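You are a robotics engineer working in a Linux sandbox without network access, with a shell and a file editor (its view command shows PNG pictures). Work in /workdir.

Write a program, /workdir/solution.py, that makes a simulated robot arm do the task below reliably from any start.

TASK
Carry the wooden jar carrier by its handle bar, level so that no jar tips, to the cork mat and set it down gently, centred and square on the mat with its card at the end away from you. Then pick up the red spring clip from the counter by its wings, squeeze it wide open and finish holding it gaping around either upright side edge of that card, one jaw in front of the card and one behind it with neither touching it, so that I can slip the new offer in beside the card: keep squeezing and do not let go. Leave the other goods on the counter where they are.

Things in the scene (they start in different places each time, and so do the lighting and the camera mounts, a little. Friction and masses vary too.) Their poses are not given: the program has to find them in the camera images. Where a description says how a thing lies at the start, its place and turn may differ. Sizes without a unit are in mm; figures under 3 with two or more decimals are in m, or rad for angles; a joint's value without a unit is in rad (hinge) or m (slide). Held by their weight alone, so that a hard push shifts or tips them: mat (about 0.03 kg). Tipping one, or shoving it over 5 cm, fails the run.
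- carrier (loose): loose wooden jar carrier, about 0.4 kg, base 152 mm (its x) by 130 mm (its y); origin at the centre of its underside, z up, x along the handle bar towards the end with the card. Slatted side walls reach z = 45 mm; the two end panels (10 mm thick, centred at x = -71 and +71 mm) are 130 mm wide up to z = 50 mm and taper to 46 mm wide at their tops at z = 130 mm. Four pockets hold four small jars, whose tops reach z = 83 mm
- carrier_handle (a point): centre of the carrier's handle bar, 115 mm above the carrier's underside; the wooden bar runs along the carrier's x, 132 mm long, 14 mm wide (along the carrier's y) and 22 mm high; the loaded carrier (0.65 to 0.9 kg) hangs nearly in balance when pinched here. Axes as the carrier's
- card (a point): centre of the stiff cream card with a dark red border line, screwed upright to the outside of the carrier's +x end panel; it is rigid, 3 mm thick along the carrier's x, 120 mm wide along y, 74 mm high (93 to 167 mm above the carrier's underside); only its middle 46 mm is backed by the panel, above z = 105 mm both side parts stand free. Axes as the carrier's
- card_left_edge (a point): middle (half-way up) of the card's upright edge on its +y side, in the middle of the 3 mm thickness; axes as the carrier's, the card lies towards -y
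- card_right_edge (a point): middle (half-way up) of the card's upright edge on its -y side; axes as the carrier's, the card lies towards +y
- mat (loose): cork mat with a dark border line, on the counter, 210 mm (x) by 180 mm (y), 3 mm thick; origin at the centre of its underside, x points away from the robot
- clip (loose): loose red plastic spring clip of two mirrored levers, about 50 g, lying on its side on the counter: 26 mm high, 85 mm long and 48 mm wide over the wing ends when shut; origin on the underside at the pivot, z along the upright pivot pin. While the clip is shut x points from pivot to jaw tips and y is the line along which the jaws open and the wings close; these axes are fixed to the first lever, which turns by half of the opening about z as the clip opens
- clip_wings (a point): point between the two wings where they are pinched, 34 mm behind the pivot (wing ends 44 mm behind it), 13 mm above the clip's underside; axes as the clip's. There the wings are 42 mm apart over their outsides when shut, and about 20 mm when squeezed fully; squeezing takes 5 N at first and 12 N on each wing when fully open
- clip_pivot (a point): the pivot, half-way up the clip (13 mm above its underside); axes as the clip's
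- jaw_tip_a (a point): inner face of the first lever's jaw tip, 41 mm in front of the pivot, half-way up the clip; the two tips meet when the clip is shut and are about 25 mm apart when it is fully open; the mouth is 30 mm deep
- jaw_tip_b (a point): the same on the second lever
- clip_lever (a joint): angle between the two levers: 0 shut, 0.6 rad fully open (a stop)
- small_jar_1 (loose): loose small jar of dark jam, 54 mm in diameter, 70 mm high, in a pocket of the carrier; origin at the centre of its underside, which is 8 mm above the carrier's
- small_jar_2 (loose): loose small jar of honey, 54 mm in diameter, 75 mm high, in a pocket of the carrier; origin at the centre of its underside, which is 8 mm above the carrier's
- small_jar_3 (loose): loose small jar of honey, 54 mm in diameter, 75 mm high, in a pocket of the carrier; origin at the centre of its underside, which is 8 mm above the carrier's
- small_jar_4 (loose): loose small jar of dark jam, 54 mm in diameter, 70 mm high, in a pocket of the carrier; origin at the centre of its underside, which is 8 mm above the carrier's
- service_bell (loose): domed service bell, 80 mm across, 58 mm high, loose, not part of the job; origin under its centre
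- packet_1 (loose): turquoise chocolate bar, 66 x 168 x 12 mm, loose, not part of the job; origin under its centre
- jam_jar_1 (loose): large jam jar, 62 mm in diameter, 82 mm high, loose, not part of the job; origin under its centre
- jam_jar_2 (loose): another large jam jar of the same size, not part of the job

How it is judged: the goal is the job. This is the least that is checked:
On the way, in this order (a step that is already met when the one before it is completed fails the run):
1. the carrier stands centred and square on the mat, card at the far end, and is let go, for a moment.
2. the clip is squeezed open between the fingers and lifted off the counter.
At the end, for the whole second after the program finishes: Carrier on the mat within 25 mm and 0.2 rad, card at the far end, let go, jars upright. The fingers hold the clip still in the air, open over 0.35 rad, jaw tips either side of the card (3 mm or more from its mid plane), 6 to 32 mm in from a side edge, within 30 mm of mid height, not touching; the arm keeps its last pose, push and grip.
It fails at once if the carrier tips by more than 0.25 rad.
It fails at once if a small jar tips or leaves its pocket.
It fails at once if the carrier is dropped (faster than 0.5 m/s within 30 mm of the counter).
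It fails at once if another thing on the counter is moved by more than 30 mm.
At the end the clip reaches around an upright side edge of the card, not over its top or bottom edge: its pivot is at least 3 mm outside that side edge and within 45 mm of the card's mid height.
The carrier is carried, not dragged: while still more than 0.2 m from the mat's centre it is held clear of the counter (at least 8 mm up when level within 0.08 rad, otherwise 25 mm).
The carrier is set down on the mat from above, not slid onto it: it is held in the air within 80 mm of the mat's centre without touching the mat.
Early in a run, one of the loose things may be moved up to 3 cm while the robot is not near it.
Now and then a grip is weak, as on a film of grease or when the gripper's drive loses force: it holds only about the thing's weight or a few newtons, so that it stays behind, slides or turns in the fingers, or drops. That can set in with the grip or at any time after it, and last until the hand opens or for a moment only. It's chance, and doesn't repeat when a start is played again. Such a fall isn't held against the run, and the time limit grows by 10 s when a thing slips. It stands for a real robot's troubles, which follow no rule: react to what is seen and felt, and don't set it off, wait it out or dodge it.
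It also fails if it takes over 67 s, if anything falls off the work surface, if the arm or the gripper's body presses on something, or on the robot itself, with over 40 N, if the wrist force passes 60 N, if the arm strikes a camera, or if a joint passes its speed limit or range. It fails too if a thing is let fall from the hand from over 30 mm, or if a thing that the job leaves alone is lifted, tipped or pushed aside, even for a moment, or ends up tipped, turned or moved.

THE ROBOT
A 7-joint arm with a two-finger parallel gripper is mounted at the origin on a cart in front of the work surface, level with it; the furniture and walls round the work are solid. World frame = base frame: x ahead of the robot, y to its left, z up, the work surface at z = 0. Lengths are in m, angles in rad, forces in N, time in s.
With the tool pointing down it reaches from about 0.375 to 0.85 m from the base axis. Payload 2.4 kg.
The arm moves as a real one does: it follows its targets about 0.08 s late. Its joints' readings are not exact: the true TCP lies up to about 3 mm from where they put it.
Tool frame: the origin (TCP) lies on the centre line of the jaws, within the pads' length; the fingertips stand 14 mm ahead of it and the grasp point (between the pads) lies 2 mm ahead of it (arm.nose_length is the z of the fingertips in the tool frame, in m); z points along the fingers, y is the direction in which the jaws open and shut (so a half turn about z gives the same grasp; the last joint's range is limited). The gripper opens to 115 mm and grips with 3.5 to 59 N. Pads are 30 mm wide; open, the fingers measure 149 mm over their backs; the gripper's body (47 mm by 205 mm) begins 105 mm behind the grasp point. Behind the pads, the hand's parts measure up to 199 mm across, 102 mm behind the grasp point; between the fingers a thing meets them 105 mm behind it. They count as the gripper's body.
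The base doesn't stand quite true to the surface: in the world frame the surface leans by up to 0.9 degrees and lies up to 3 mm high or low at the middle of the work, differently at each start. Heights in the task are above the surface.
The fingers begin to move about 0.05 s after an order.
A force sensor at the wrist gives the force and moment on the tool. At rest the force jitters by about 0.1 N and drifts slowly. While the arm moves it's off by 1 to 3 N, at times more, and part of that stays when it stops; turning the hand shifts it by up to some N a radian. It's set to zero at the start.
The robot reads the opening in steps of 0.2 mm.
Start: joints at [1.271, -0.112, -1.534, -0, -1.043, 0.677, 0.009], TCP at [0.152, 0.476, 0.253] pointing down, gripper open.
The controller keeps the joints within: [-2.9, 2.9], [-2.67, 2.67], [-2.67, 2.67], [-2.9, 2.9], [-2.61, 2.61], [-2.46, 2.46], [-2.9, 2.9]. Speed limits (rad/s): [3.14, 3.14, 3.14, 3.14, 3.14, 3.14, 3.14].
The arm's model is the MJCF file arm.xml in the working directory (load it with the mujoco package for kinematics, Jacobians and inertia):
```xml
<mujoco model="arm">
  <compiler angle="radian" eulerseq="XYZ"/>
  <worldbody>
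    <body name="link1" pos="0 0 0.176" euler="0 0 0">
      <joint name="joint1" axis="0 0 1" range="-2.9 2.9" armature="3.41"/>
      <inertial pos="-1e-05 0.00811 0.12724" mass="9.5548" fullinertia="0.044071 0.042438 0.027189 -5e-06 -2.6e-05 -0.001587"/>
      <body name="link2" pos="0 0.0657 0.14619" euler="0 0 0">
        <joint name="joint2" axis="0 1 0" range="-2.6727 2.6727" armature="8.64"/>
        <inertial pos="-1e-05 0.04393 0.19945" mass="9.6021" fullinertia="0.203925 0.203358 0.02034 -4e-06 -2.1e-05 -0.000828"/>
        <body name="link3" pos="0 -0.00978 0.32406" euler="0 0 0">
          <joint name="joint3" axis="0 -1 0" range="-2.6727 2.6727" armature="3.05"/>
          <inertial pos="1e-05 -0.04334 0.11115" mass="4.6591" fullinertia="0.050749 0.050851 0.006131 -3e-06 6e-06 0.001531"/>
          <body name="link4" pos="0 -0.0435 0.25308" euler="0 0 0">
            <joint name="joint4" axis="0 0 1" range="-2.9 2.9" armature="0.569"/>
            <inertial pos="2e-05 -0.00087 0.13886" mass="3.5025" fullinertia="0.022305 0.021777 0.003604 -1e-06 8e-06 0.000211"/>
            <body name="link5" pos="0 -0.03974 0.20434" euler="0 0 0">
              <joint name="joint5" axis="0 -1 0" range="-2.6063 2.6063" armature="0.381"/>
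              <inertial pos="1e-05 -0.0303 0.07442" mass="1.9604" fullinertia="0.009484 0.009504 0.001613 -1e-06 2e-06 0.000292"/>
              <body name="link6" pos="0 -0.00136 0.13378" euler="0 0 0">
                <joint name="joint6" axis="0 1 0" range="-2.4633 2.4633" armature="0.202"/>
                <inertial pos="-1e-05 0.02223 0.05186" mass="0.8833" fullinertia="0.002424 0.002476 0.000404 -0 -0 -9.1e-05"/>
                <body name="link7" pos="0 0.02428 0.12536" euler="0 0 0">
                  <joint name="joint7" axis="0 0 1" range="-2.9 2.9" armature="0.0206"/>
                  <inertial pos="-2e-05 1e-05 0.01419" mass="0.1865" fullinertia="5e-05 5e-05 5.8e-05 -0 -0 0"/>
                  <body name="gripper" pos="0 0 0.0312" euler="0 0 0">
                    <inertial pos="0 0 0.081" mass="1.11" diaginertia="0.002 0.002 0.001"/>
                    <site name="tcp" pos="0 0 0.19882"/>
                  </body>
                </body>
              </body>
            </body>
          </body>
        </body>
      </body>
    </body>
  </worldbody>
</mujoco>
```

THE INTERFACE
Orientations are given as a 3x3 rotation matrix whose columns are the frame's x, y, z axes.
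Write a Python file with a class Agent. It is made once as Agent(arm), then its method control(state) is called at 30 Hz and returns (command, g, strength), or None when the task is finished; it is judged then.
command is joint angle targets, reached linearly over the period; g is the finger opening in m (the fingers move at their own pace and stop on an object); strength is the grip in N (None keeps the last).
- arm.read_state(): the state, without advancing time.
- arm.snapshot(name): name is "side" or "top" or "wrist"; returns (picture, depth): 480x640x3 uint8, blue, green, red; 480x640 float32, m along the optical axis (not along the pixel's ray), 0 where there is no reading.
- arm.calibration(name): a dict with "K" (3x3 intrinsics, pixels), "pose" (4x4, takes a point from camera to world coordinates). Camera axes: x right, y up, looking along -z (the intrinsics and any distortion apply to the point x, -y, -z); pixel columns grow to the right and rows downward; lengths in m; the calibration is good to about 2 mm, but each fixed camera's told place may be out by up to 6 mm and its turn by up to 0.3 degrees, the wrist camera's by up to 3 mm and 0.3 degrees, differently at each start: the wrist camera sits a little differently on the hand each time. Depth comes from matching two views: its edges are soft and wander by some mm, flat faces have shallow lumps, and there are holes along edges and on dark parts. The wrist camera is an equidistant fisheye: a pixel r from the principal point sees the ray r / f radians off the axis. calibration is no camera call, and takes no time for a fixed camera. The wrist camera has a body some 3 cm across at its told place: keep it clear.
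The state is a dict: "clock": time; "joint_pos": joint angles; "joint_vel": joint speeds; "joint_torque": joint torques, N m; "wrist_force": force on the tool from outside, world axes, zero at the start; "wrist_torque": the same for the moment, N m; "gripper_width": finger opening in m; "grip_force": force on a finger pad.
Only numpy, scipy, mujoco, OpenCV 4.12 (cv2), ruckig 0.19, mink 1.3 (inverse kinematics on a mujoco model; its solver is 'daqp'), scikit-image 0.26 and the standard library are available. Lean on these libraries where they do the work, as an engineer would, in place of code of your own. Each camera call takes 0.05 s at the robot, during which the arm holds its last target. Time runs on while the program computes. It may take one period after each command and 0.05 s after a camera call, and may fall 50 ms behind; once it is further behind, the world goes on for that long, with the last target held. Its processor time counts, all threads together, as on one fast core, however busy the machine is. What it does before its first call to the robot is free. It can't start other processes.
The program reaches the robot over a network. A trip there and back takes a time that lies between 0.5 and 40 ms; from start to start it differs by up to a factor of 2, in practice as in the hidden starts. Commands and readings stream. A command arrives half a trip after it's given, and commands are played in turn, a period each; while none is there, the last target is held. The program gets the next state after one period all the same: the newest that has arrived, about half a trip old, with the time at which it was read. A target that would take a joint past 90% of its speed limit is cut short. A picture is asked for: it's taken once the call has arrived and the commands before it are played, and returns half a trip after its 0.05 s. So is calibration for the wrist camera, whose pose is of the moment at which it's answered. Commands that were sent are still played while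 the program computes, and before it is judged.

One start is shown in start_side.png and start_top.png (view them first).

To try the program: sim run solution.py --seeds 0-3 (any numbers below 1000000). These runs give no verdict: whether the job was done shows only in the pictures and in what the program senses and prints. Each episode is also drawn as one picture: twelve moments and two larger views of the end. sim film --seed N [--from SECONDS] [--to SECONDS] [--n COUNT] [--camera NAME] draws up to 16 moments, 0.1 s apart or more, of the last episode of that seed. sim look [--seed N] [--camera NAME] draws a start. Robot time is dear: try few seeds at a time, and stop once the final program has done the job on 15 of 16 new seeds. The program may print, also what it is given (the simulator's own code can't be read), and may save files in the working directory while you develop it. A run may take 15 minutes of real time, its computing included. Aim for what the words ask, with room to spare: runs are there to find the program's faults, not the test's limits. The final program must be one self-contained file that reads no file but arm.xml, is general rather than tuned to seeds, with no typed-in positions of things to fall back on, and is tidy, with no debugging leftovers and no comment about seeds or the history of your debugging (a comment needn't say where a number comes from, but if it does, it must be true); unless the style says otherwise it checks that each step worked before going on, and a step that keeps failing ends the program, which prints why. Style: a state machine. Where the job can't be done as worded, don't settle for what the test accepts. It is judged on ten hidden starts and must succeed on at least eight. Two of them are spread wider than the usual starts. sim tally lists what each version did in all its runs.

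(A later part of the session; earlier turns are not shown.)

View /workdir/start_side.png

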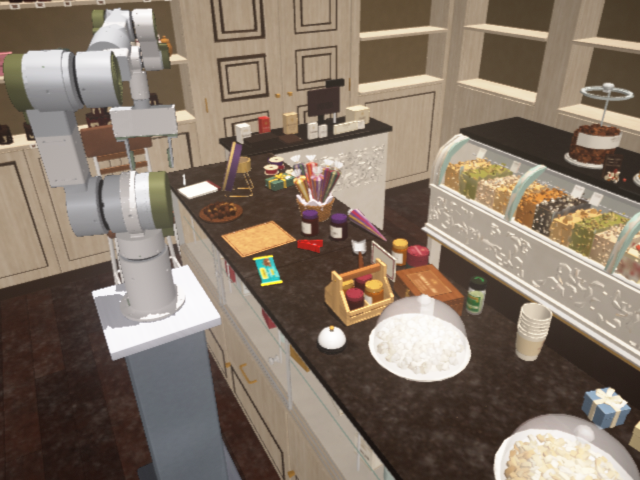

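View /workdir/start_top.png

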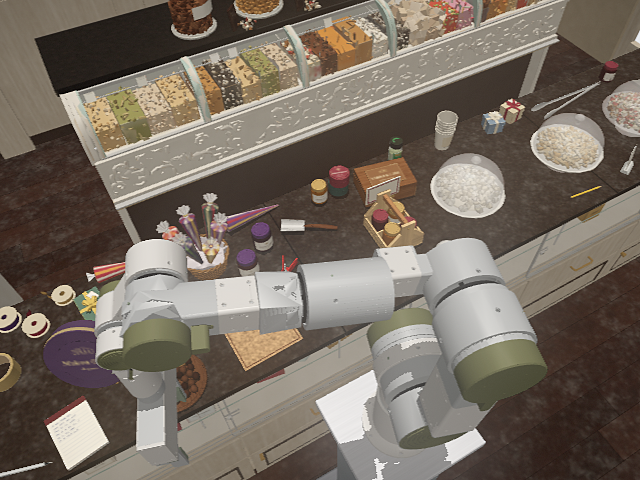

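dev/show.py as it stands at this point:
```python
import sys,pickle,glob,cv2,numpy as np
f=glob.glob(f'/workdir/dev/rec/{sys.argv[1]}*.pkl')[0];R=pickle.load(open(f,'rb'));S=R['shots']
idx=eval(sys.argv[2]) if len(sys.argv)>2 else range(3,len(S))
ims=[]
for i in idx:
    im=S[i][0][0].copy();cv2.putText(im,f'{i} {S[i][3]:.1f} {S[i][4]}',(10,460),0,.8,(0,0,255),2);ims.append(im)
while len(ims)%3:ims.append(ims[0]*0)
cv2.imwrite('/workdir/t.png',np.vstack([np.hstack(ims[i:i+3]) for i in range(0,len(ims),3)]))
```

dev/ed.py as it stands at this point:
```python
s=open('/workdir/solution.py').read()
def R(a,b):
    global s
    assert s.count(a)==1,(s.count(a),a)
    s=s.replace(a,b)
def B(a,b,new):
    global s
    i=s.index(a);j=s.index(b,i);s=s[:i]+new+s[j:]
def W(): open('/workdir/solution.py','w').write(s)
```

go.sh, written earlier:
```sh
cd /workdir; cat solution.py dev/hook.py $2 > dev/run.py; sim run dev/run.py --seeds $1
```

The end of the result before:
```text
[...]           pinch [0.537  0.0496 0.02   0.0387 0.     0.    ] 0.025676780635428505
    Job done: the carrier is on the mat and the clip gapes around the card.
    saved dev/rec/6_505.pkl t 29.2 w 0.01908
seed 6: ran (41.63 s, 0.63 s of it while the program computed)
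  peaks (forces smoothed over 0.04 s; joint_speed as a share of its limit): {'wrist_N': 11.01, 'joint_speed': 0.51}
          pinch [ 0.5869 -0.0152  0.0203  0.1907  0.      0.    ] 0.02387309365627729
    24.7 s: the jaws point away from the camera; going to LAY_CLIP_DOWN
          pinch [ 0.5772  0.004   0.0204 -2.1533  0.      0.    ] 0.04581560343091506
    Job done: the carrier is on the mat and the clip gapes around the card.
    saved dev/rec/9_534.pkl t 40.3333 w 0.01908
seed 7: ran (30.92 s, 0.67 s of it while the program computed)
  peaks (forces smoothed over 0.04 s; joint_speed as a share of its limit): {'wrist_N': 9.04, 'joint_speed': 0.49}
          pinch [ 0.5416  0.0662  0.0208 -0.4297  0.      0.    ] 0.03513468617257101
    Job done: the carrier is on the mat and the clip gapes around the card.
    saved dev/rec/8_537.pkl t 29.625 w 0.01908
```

```bash
cd /workdir; awk '/^seed 4: ran/,/^seed 5: ran/' dev/o.txt; awk '/^seed 6: ran/,/^seed 7: ran/' dev/o.txt | tail -28; python dev/show.py 7_ "range(3,12)"
```

View /workdir/t.png

```text
seed 4: ran (41.65 s, 0.83 s of it while the program computed)
  peaks (forces smoothed over 0.04 s; joint_speed as a share of its limit): {'wrist_N': 10.15, 'joint_speed': 0.67}
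  printed:
    0.0 SURVEY [0.1496 0.4711 0.244  1.2623 0.0182 0.0012] w 0.1153 F [-0.0325  0.0925 -0.284 ] wt 0.0
          camera_offset [ 0.0002 -0.0004  0.    ] 4ms
          fit_counter [ 0.      0.      0.0055  0.      0.0078 -0.0031] 4ms
          find_clip (array([ 0.5123, -0.0669, -0.0011, -1.662 ,  0.0441,  0.    ]), 0.0, np.float64(0.0023)) 33ms
          find_clip (array([ 0.5123, -0.0663,  0.0012, -1.6615,  0.0937,  0.    ]), 0.0, np.float64(0.002)) 32ms
          find_clip (array([ 0.5101, -0.0685, -0.0002, -1.6533,  0.0161,  0.    ]), 0.0, np.float64(0.0017)) 71ms
          find_mat [ 0.4921 -0.3016  0.003  -0.1613  0.      0.    ] 83ms
          fit_carrier (array([ 0.5098,  0.1753,  0.0006, -0.285 , -0.003 ,  0.0074]), np.float64(0.92)) 51ms
    4.7 LOCATE_CARRIER [ 0.4789 -0.222   0.3574 -0.     -0.008   0.0029] w 0.1150 F [ 0.0139  0.8204 -0.3866] wt 0.0
          fit_carrier (array([ 0.5116,  0.1776,  0.0008, -0.2887, -0.0037,  0.0082]), np.float64(0.9)) 43ms
    6.6 GRASP_CARRIER [ 0.4858  0.1823  0.22   -0.285   0.      0.    ] w 0.1150 F [ 0.2244  0.8094 -0.2227] wt 0.0
          fit_carrier (array([ 0.5119,  0.1795,  0.0144, -0.2864, -0.0019, -0.0013]), np.float64(0.72)) 51ms
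    10.2 CARRY [ 0.5109  0.1769  0.1228 -0.2887  0.     -0.    ] w 0.0137 F [-0.5204  0.678  -8.3892] wt 7.8
          fit_carrier (array([ 0.4997, -0.2401,  0.2368, -0.1517,  0.0042,  0.0041]), np.float64(0.99)) 55ms
          find_mat None 15ms
    15.8 SET_DOWN [ 0.4927 -0.3017  0.1454 -0.1613 -0.0004  0.    ] w 0.0137 F [-0.053   0.4224 -9.3435] wt 7.8
          fit_carrier (array([ 0.4934, -0.3034,  0.0392, -0.1578, -0.0046,  0.0025]), np.float64(0.99)) 43ms
    17.7 RELEASE_CARRIER [ 0.4927 -0.3017  0.1089 -0.1613 -0.0004 -0.    ] w 0.0137 F [-1.9101  3.5278  5.9869] wt 7.8
    19.1 LOCATE_CARRIER [ 0.4927 -0.3017  0.22   -0.1613 -0.0004  0.    ] w 0.0499 F [0.1453 0.532  0.9172] wt 7.8
          fit_carrier (array([ 0.4927, -0.3039,  0.0041, -0.1621, -0.0016,  0.0008]), np.float64(0.98)) 31ms
          find_mat [ 0.4832 -0.2873  0.003  -0.1619  0.      0.    ] 23ms
    19.8 s: the carrier is not centred and square; going to GRASP_CARRIER
    19.8 GRASP_CARRIER [ 0.4683 -0.2975  0.22   -0.1612  0.     -0.    ] w 0.1145 F [-0.0817  0.6892 -0.7393] wt 7.8
          fit_carrier (array([ 0.4904, -0.3046,  0.0174, -0.156 ,  0.0022, -0.0015]), np.float64(0.98)) 56ms
    23.4 CARRY [ 0.4925 -0.3039  0.1261 -0.1621  0.     -0.    ] w 0.0137 F [-0.2938  0.9005 -8.3972] wt 7.9
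          fit_carrier (array([ 0.4803, -0.3024,  0.0431, -0.1334, -0.0005, -0.0037]), np.float64(0.98)) 71ms
          find_mat [ 0.4813 -0.2869  0.003  -0.1613  0.      0.    ] 32ms
    25.5 SET_DOWN [ 0.4825 -0.2871  0.1458 -0.1613 -0.      0.    ] w 0.0137 F [ 0.0021  0.2551 -8.2641] wt 7.9
          fit_carrier (array([ 0.4813, -0.2891,  0.0391, -0.1523, -0.0034, -0.0047]), np.float64(0.99)) 74ms
    27.6 RELEASE_CARRIER [ 0.4825 -0.2871  0.109  -0.1613 -0.      0.    ] w 0.0137 F [-2.9264  2.3889  7.3381] wt 7.9
    28.9 LOCATE_CARRIER [ 0.4825 -0.2871  0.22   -0.1613 -0.      0.    ] w 0.0499 F [0.2576 0.7814 1.1263] wt 7.9
          fit_carrier (array([ 0.4821, -0.2892,  0.004 , -0.1627, -0.0017,  0.0021]), np.float64(0.99)) 40ms
          find_mat [ 0.4829 -0.2873  0.003  -0.1615  0.      0.    ] 34ms
    29.6 LOCATE_CLIP [ 0.4577 -0.283   0.22   -0.1608 -0.      0.    ] w 0.1145 F [-0.1482  0.6085 -0.8693] wt 7.9
          find_clip (array([ 0.5117, -0.0669,  0.0005, -1.6532,  0.0069,  0.    ]), 0.0, np.float64(0.0015)) 35ms
          pinch [ 0.5139 -0.0399  0.0195 -1.6532  0.      0.    ] 0.06409150475306308
    31.5 GRASP_CLIP [ 0.5124 -0.0416  0.22   -1.6533 -0.      0.    ] w 0.0590 F [ 0.729   0.5162 -0.3606] wt 7.9
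          find_held_clip (array([ 0.5104, -0.0732,  0.0158, -1.6471,  0.002 ,  0.    ]), np.float64(0.633), np.float64(0.0017)) 39ms
    35.8 BRING_CLIP [ 0.5139 -0.0399  0.0345 -1.6532  0.      0.    ] w 0.0191 F [ 0.6132  0.6783 -1.0574] wt 7.9
    38.7 STRADDLE_CARD [ 0.5831 -0.1557  0.1397 -1.7398  0.0001 -0.0002] w 0.0191 F [ 0.5628  0.526  -1.9135] wt 7.9
          find_held_clip (array([ 0.5767, -0.1881,  0.121 , -1.7293, -0.0072, -0.    ]), np.float64(0.616), np.float64(0.0017)) 16ms
          find_card_edge [ 0.568  -0.2403  0.1342 -1.7334  0.      0.    ] 51ms
          find_held_clip (array([ 0.5718, -0.2182,  0.1208, -1.7468, -0.0003, -0.    ]), np.float64(0.628), np.float64(0.0016)) 27ms
          find_card_edge [ 0.5674 -0.2412  0.1342 -1.7334  0.      0.    ] 39ms
    Job done: the carrier is on the mat and the clip gapes around the card.
    saved dev/rec/7_504.pkl t 40.3417 w 0.01908
seed 5: ran (30.5 s, 0.61 s of it while the program computed)
          fit_carrier (array([ 0.4913, -0.2422,  0.0867, -0.0742,  0.0001,  0.0021]), np.float64(0.99)) 47ms
          find_mat [ 0.4687 -0.3144  0.003  -0.0855  0.      0.    ] 27ms
    14.9 SET_DOWN [ 0.4696 -0.3144  0.1456 -0.0855  0.0025  0.    ] w 0.0137 F [ 0.1864 -0.8245 -9.9756] wt 8.5
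          fit_carrier (array([ 0.4679, -0.3156,  0.0377, -0.0621,  0.0016,  0.0017]), np.float64(0.99)) 55ms
    16.8 RELEASE_CARRIER [ 0.4696 -0.3144  0.1097 -0.0855  0.0025  0.    ] w 0.0137 F [-2.6511  1.9354  6.5833] wt 8.5
    18.2 LOCATE_CARRIER [ 0.4696 -0.3144  0.22   -0.0855  0.0025  0.    ] w 0.0499 F [ 0.5312 -1.1886  0.9428] wt 8.5
          fit_carrier (array([ 0.4689, -0.3142,  0.0048, -0.0835, -0.0018,  0.0006]), np.float64(0.98)) 49ms
          find_mat [ 0.4689 -0.3149  0.003  -0.0859  0.      0.    ] 29ms
    18.9 LOCATE_CLIP [ 0.4431 -0.3123  0.22   -0.0858 -0.      0.    ] w 0.1145 F [ 0.1722 -0.6937 -0.6742] wt 8.5
          find_clip (array([ 0.5604, -0.0203,  0.0013, -2.9509,  0.0313,  0.    ]), 0.0, np.float64(0.0016)) 39ms
          pinch [ 0.5869 -0.0152  0.0203  0.1907  0.      0.    ] 0.02387309365627729
    20.3 GRASP_CLIP [ 0.5355 -0.0242  0.22    0.199   0.      0.    ] w 0.0590 F [ 0.2705 -0.4764 -0.0678] wt 8.5
    24.7 s: the jaws point away from the camera; going to LAY_CLIP_DOWN
    24.7 LAY_CLIP_DOWN [ 0.5869 -0.0152  0.0353  0.1907  0.      0.    ] w 0.0191 F [ 0.321  -0.564  -0.2875] wt 8.5
    28.5 LOCATE_CLIP [0.5752 0.0023 0.22   0.9907 0.     0.    ] w 0.0590 F [ 0.3338 -0.1247  0.9866] wt 8.5
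          find_clip (array([ 0.5623, -0.0185,  0.0014, -2.1533,  0.0209, -0.    ]), 0.0, np.float64(0.0015)) 32ms
          pinch [ 0.5772  0.004   0.0204 -2.1533  0.      0.    ] 0.04581560343091506
    31.2 GRASP_CLIP [ 0.5752  0.0023  0.22   -2.1509  0.      0.    ] w 0.0590 F [-0.988  -1.1886 -0.362 ] wt 8.5
          find_held_clip (array([ 0.5578, -0.0233,  0.0165, -2.1543,  0.0022,  0.    ]), np.float64(0.638), np.float64(0.0016)) 26ms
    35.4 BRING_CLIP [ 0.5772  0.004   0.0354 -2.1533  0.      0.    ] w 0.0191 F [-0.994  -1.0822 -1.0903] wt 8.5
    38.6 STRADDLE_CARD [ 0.5591 -0.1728  0.1406 -1.6529 -0.0001  0.0001] w 0.0191 F [-0.7967 -1.1626 -1.5548] wt 8.5
          find_held_clip (array([ 0.5559, -0.206 ,  0.1217, -1.6616, -0.0023,  0.    ]), np.float64(0.627), np.float64(0.0019)) 32ms
          find_card_edge [ 0.5505 -0.2619  0.1349 -1.6543  0.      0.    ] 43ms
          find_held_clip (array([ 0.5521, -0.2391,  0.1219, -1.645 , -0.0004,  0.    ]), np.float64(0.619), np.float64(0.0017)) 31ms
          find_card_edge [ 0.5501 -0.2627  0.1349 -1.6543  0.      0.    ] 47ms
    Job done: the carrier is on the mat and the clip gapes around the card.
    saved dev/rec/9_534.pkl t 40.3333 w 0.01908
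seed 7: ran (30.92 s, 0.67 s of it while the program computed)
```

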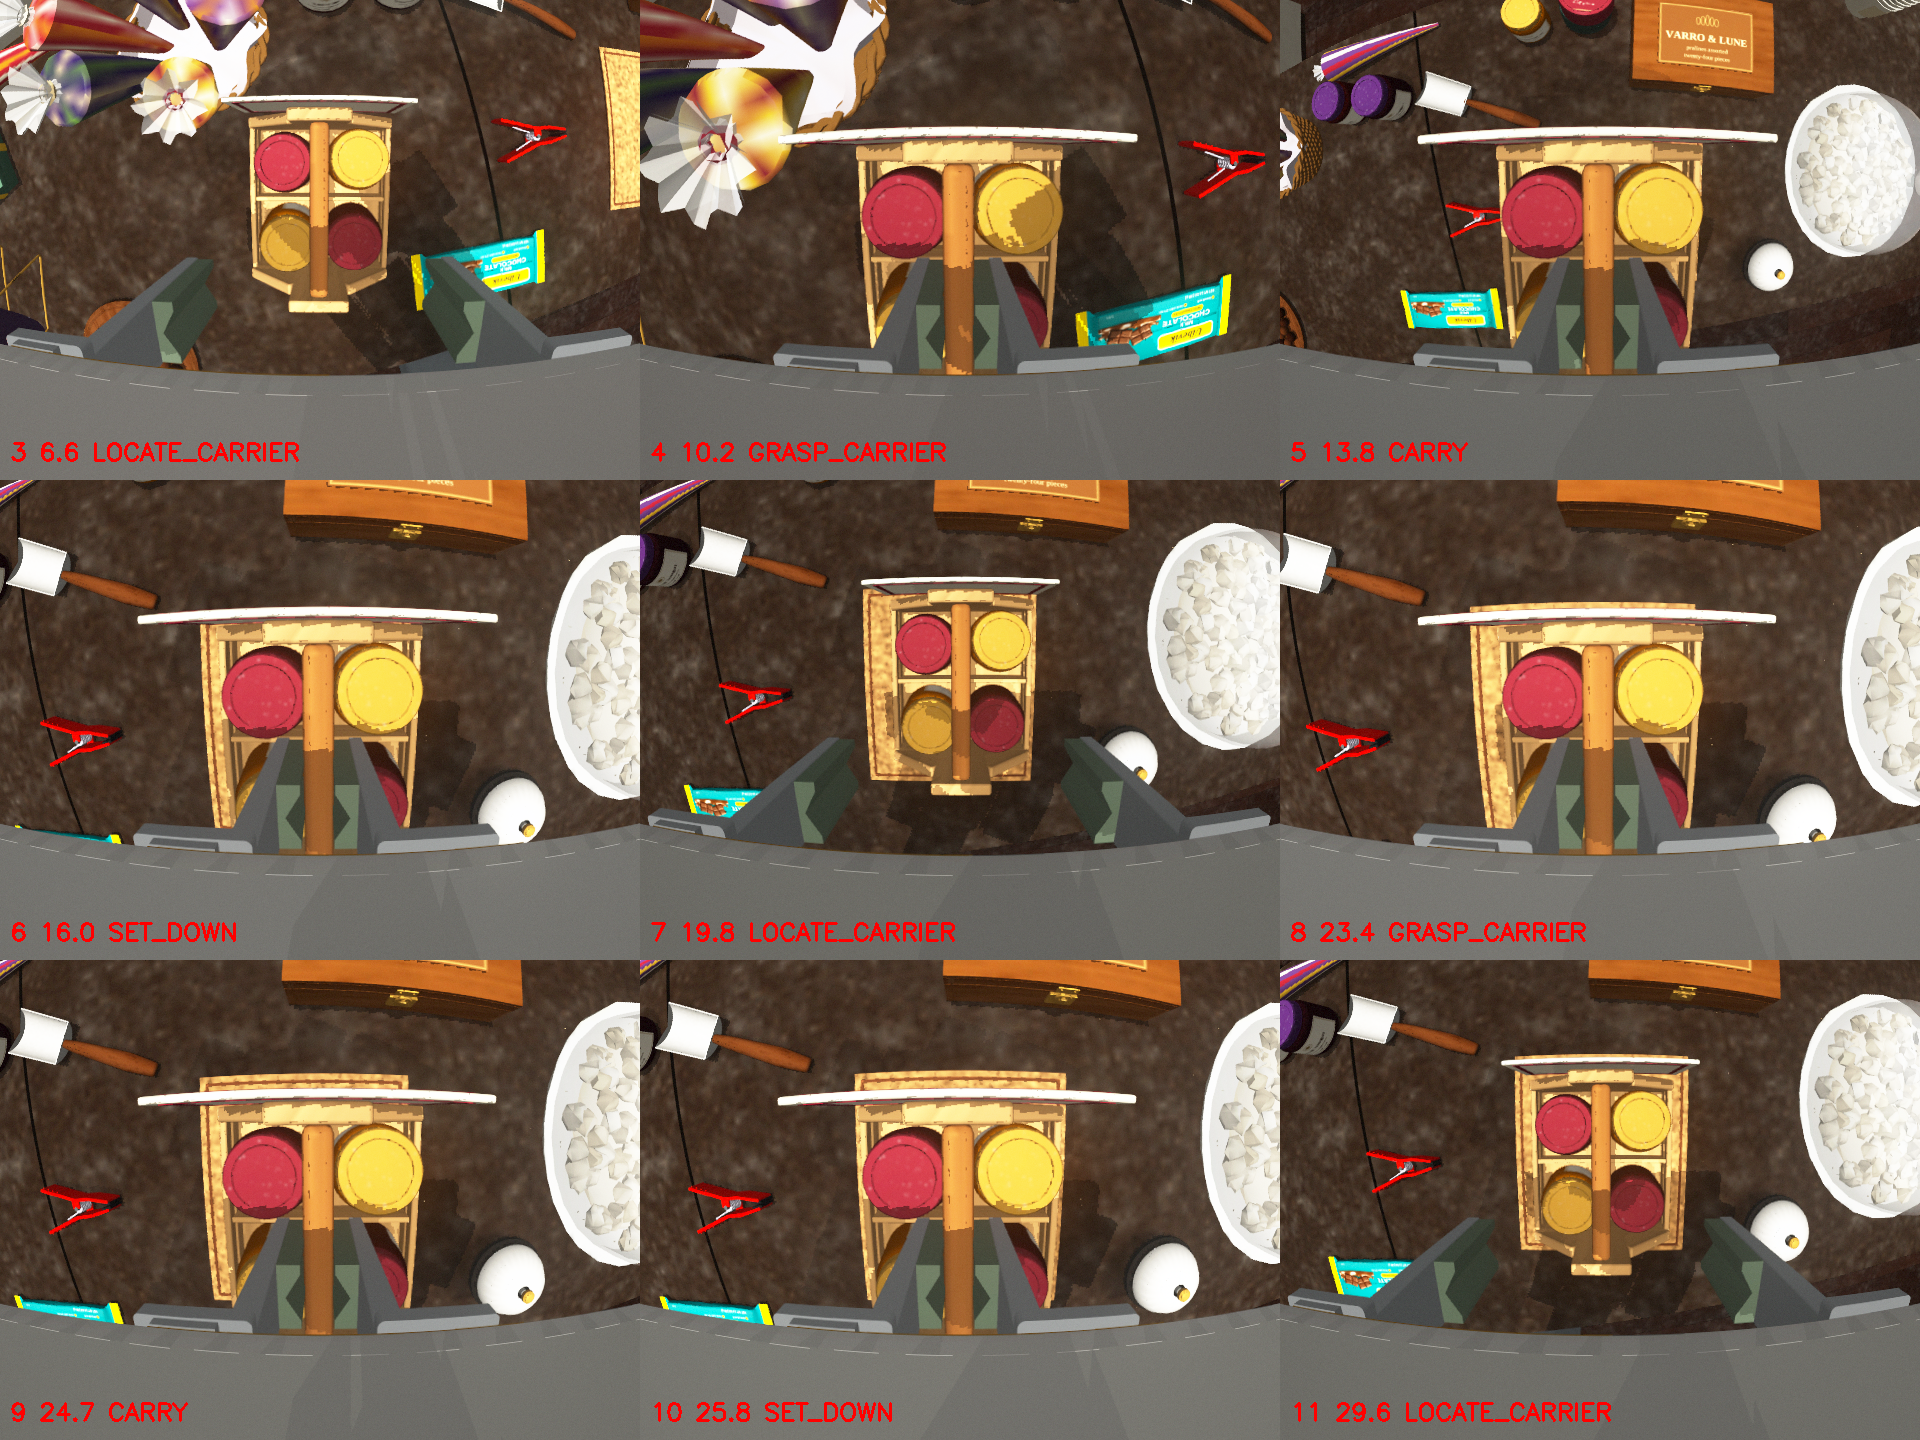

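```bash
cd /workdir; cat > dev/e2.py <<'E'
from ed import *
B("        # Things that stand close beside","    def move_carrier",'''        # Things that stand close beside either end cannot be given the full berth.
        at_ends = np.minimum(gap(start), gap(goal))
        wanted = np.minimum(at_ends - 0.003, CARRY_CLEARANCE)
        needed = np.minimum(wanted, np.minimum(at_ends / 2, 0.015))
        back = np.array([-0.04, 0, 0, 0, 0, 0])
        middle = (start + lookout) / 2
        plans = []
        for vias in ([], [middle + back], [middle - back], [start + back],
                     [start + back, lookout + back]):
            if any(np.hypot(*via[:2]) < INNER_REACH for via in vias):
                continue
            way = [start, *vias, lookout]
            gaps = np.min([gap(c) for a, b in zip(way, way[1:] + [goal])
                           for c in np.linspace(a, b, 2 + int(np.linalg.norm((b - a)[:2]) / 0.03))],
                          axis=0)
            passed_over = points[gaps < needed, 2].max(initial=MAT_TOP)
            tightness = (wanted - gaps)[points[:, 2] > passed_over + 0.02].max(initial=0)
            plans.append((passed_over + 3 * tightness + 0.015 * len(vias), passed_over, way))
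        _, passed_over, way = min(plans, key=lambda plan: plan[0])
        return [at_height(pose(*c), passed_over + CARRY_CLEARANCE) for c in way]

''')
R('''        """Carrier poses to pass through, on the way that needs the least height. The way
        ends''','''        """Carrier poses to pass through, on a way that is low and has room. The way
        ends''')
R("MAT_VIEW_OFFSET = 0.06","MAT_VIEW_OFFSET = 0.075")
R("    for scale in (0.005, 0.0015):\n","    for scale, slack in ((0.005, 0.012), (0.0015, 0.003)):\n")
R("        local = local[box_distance(local, ((0, 0, 0.13), (0.095, 0.072, 0.06))) < 0]\n","        local = local[(box_distance(local, CARRIER_BOUNDS) < slack) & (local[:, 2] > 0.07)]\n")
W()
E
cd dev; python e2.py; cd ..
cat >> dev/hook.py <<'E'
_pc=_A.plan_carry
def pc(s):
    t=time.process_time();r=_pc(s);print('      way',[coordinates(x)[:3] for x in r],'%dms'%((time.process_time()-t)*1e3));return r
_A.plan_carry=pc
E
cat > dev/inj.py <<'E'
_B=Agent
class Agent(_B):
    t0=None;on=False;used=False
    def control(s,st):
        r=super().control(st)
        if r is None:return r
        name,delay,op,grip,dur=MODE
        if s.t0 is None and CUR.get('s')==name:s.t0=st['clock']
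        if s.t0 is not None and not s.used and st['clock']>s.t0+delay and r[1]==0:
            s.on=s.used=True;s.t1=st['clock'];print('   INJECT',st['clock'])
        if s.on and (r[1]>0 or st['clock']>s.t1+dur):s.on=False
        return (r[0],op,grip) if s.on else r
E
inj(){ (echo "MODE=$2"; cat dev/inj.py) > dev/i.py; bash dev/go.sh $1 dev/i.py > dev/o_$1.txt; cat dev/o_$1.txt | grep -v "find_clip None"| cut -c1-170 | tail -n +10; }
inj 4 "('BRING_CLIP',1.2,0,3.5,99)"; inj 12 "('CARRY',1.7,0.017,3.5,.4)"
```

```text
          find_mat [ 0.4921 -0.3016  0.003  -0.1613  0.      0.    ] 87ms
          fit_carrier (array([ 0.5096,  0.1748,  0.0006, -0.2875, -0.0024,  0.0031]), np.float64(0.98)) 47ms
    4.7 LOCATE_CARRIER [ 0.4789 -0.222   0.3574 -0.     -0.008   0.0029] w 0.1150 F [ 0.0139  0.8204 -0.3866] wt 0.0
          fit_carrier (array([ 0.5109,  0.1766,  0.0007, -0.2907, -0.0014,  0.0063]), np.float64(0.99)) 51ms
    6.6 GRASP_CARRIER [ 0.4857  0.1819  0.22   -0.2875 -0.      0.    ] w 0.1150 F [ 0.243  0.767 -0.159] wt 0.0
          fit_carrier (array([ 0.5102,  0.1776,  0.0146, -0.2648,  0.0001, -0.0033]), np.float64(0.9)) 56ms
    10.3 CARRY [ 0.5105  0.176   0.1227 -0.2907 -0.      0.    ] w 0.0137 F [-0.4444  0.7214 -8.327 ] wt 7.8
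          way [array([0.5096, 0.1757, 0.0608]), array([ 0.5041, -0.2276,  0.0608])] 95ms
          fit_carrier (array([ 0.5032, -0.228 ,  0.061 , -0.1609,  0.0002,  0.0062]), np.float64(0.99)) 51ms
          find_mat [ 0.4835 -0.2863  0.003  -0.162   0.      0.    ] 27ms
    14.4 SET_DOWN [ 0.4838 -0.2863  0.1454 -0.162   0.0017  0.    ] w 0.0137 F [-1.2117  1.1994 -9.9531] wt 7.8
          fit_carrier (array([ 0.4842, -0.2849,  0.0375, -0.1679,  0.0007,  0.0044]), np.float64(0.99)) 44ms
    16.5 RELEASE_CARRIER [ 0.4838 -0.2863  0.1088 -0.162   0.0017  0.    ] w 0.0137 F [-2.5645  3.2829  6.3236] wt 7.8
    17.9 LOCATE_CARRIER [ 0.4838 -0.2863  0.22   -0.162   0.0017  0.    ] w 0.0499 F [0.1253 0.4268 1.3305] wt 7.8
          fit_carrier (array([ 0.4846, -0.2859,  0.0042, -0.1592, -0.0024, -0.0053]), np.float64(0.98)) 59ms
          find_mat [ 0.4835 -0.2874  0.003  -0.162   0.      0.    ] 26ms
    18.6 LOCATE_CLIP [ 0.4592 -0.2821  0.22   -0.1617  0.      0.    ] w 0.1145 F [-0.1447  0.7137 -0.7272] wt 7.8
          find_clip (array([ 0.5119, -0.0666,  0.0008, -1.6505,  0.018 ,  0.    ]), 0.0, np.float64(0.0015)) 55ms
          pinch [ 0.5141 -0.0397  0.0198 -1.6505  0.      0.    ] 0.06437915190624527
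    20.4 GRASP_CLIP [ 0.5124 -0.0416  0.22   -1.6533  0.      0.    ] w 0.0590 F [ 0.7677  0.5506 -0.2274] wt 7.8
          find_held_clip (array([ 0.5105, -0.0736,  0.016 , -1.6376,  0.003 ,  0.    ]), np.float64(0.641), np.float64(0.0016)) 25ms
    24.7 BRING_CLIP [ 0.5141 -0.0397  0.0348 -1.6505  0.      0.    ] w 0.0191 F [ 0.5805  0.7625 -1.1184] wt 7.8
       INJECT 25.8583
    25.9 s: the grip on the clip gave way; going to RECOVER_CLIP
    25.9 RECOVER_CLIP [ 0.5141 -0.0398  0.22   -1.6506 -0.     -0.    ] w 0.0479 F [ 0.7315  0.5429 -0.616 ] wt 7.8
          find_held_clip (array([ 0.5113, -0.0669,  0.1996, -1.653 ,  0.0458,  0.    ]), np.float64(-0.014), np.float64(0.0014)) 27ms
    26.1 LAY_CLIP_DOWN [ 0.5141 -0.0398  0.22   -1.6506 -0.     -0.    ] w 0.0469 F [ 0.8695  0.6788 -0.8007] wt 7.8
    29.6 LOCATE_CLIP [ 0.5141 -0.0397  0.22   -1.6505 -0.     -0.    ] w 0.0590 F [0.8273 0.5852 0.903 ] wt 7.8
          find_clip (array([ 0.5118, -0.0665,  0.0005, -1.6142,  0.0128,  0.    ]), 0.0, np.float64(0.0015)) 60ms
          pinch [ 0.513  -0.0395  0.0195 -1.6142  0.      0.    ] 0.06311710420665295
    30.1 GRASP_CLIP [ 0.5125 -0.0465  0.22   -1.6375 -0.      0.    ] w 0.0590 F [ 0.7421  0.5956 -0.342 ] wt 7.8
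          find_held_clip (array([ 0.5107, -0.0732,  0.0159, -1.6112, -0.0039,  0.    ]), np.float64(0.637), np.float64(0.0016)) 24ms
    34.6 BRING_CLIP [ 0.513  -0.0395  0.0345 -1.6142  0.     -0.    ] w 0.0192 F [ 0.5268  0.5311 -1.1524] wt 7.8
    37.5 STRADDLE_CARD [ 0.5852 -0.1509  0.1396 -1.733  -0.     -0.0002] w 0.0192 F [ 0.6785  0.7119 -1.6513] wt 7.8
          find_held_clip (array([ 0.5792, -0.1839,  0.1208, -1.7418, -0.0016,  0.    ]), np.float64(0.627), np.float64(0.0018)) 39ms
          find_card_edge [ 0.5697 -0.2402  0.1343 -1.73    0.      0.    ] 43ms
          find_held_clip (array([ 0.5728, -0.2169,  0.1213, -1.7071,  0.0002,  0.    ]), np.float64(0.601), np.float64(0.0017)) 24ms
          find_card_edge [ 0.5695 -0.2406  0.1343 -1.73    0.      0.    ] 42ms
    Job done: the carrier is on the mat and the clip gapes around the card.
    saved dev/rec/10_644.pkl t 39.35 w 0.019239
seed 4 drawn, picture: /workdir/pics/film_15_4.png
1 run
          find_mat [ 0.4585  0.1713  0.003  -0.1997  0.      0.    ] 88ms
          fit_carrier (array([ 0.4825, -0.2729,  0.0012, -0.2219, -0.0011, -0.0095]), np.float64(0.96)) 59ms
    4.7 LOCATE_CARRIER [ 0.4858 -0.2228  0.3564  0.0001  0.0114  0.0053] w 0.1150 F [-0.2863  0.3326 -0.3487] wt 0.0
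          fit_carrier (array([ 0.4834, -0.2743,  0.0018, -0.2292, -0.0025, -0.0049]), np.float64(0.98)) 45ms
    6.2 GRASP_CARRIER [ 0.4581 -0.2674  0.22   -0.2219  0.      0.    ] w 0.1150 F [-0.0165  0.2221 -0.0355] wt 0.0
          fit_carrier (array([ 0.4826, -0.2731,  0.0156, -0.246 , -0.0023,  0.0002]), np.float64(0.99)) 51ms
    9.8 CARRY [ 0.4832 -0.2737  0.1238 -0.2292  0.     -0.    ] w 0.0137 F [-0.3765  0.2325 -7.5209] wt 7.0
          way [array([ 0.4826, -0.2728,  0.0505]), array([0.4436, 0.0978, 0.0505])] 74ms
       INJECT 11.45
    12.0 s: the carrier slipped out; going to RELEASE_CARRIER
    12.0 RELEASE_CARRIER [ 0.4579 -0.0049  0.158  -0.2103  0.0038  0.    ] w 0.0119 F [-0.0721  0.0176 -0.3175] wt 7.0
    13.3 LOCATE_CARRIER [ 0.4579 -0.0049  0.22   -0.2103  0.0038  0.    ] w 0.0499 F [0.2071 0.0664 0.9051] wt 7.0
          fit_carrier (array([ 0.4632, -0.0373,  0.0084, -0.2521,  0.0905,  0.0016]), np.float64(0.99)) 47ms
    14.0 GRASP_CARRIER [ 0.435   0.0016  0.22   -0.2075  0.      0.    ] w 0.1138 F [-0.0542  0.1813 -0.2712] wt 7.0
          fit_carrier (array([ 0.4727, -0.0397,  0.0314, -0.2369, -0.0036,  0.0009]), np.float64(0.99)) 43ms
    17.7 CARRY [ 0.4725 -0.0399  0.139  -0.2521 -0.      0.    ] w 0.0137 F [-0.3887  0.1774 -7.3533] wt 7.2
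          way [array([ 0.4727, -0.0397,  0.0494]), array([0.4436, 0.0978, 0.0494])] 55ms
          fit_carrier (array([ 0.4425,  0.098 ,  0.0451, -0.1985,  0.0114,  0.0046]), np.float64(0.99)) 66ms
          find_mat [ 0.4784  0.1786  0.003  -0.1948  0.      0.    ] 27ms
    20.9 SET_DOWN [ 0.479   0.1785  0.1513 -0.1948 -0.01   -0.    ] w 0.0138 F [ 0.7039  0.3615 -7.8642] wt 7.2
          fit_carrier (array([ 0.4781,  0.1789,  0.0383, -0.1961,  0.0012,  0.0038]), np.float64(0.99)) 39ms
    22.8 RELEASE_CARRIER [ 0.479   0.1785  0.1158 -0.1948 -0.01   -0.    ] w 0.0138 F [-2.2827  0.1359  0.926 ] wt 7.2
    24.1 LOCATE_CARRIER [ 0.479   0.1785  0.22   -0.1948 -0.01   -0.    ] w 0.0499 F [0.0472 0.4173 1.3605] wt 7.2
          fit_carrier (array([ 0.4789,  0.1784,  0.0041, -0.1961, -0.0027,  0.0058]), np.float64(0.99)) 36ms
          find_mat [ 0.4791  0.1796  0.003  -0.1956  0.      0.    ] 28ms
    24.8 LOCATE_CLIP [ 0.454   0.1836  0.22   -0.1947  0.     -0.    ] w 0.1145 F [-0.0443  0.1143 -0.3295] wt 7.2
          find_clip (array([0.6325, 0.0347, 0.0009, 1.2147, 0.0126, 0.    ]), 0.0, np.float64(0.0014)) 32ms
          pinch [0.6231 0.0093 0.0199 1.2147 0.     0.    ] 0.0112681286040286
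    26.5 GRASP_CLIP [ 0.6245  0.012   0.22    1.2131  0.     -0.    ] w 0.0590 F [-0.2904  0.0937 -0.1692] wt 7.2
          find_held_clip (array([ 0.6351,  0.0409,  0.0163,  1.2193,  0.0017, -0.    ]), np.float64(0.628), np.float64(0.0016)) 23ms
    30.8 BRING_CLIP [ 0.6231  0.0093  0.0349  1.2147  0.     -0.    ] w 0.0191 F [-0.538   0.0198 -0.983 ] wt 7.2
    33.7 STRADDLE_CARD [ 0.5248  0.0164  0.1398  1.3697 -0.     -0.0001] w 0.0191 F [-0.3047  0.0882 -1.5431] wt 7.2
          find_held_clip (array([0.5324, 0.0501, 0.1212, 1.3879, 0.0027, 0.    ]), np.float64(0.597), np.float64(0.0017)) 16ms
          find_card_edge [0.5424 0.1054 0.1343 1.3747 0.     0.    ] 35ms
          find_held_clip (array([ 0.5375,  0.0828,  0.1214,  1.3667,  0.0023, -0.    ]), np.float64(0.61), np.float64(0.0016)) 21ms
          find_card_edge [0.5422 0.1065 0.1343 1.3747 0.     0.    ] 39ms
    Job done: the carrier is on the mat and the clip gapes around the card.
    saved dev/rec/11_671.pkl t 35.5 w 0.01908
seed 12 drawn, picture: /workdir/pics/film_16_12.png
1 run
```

View /workdir/pics/film_16_12.png

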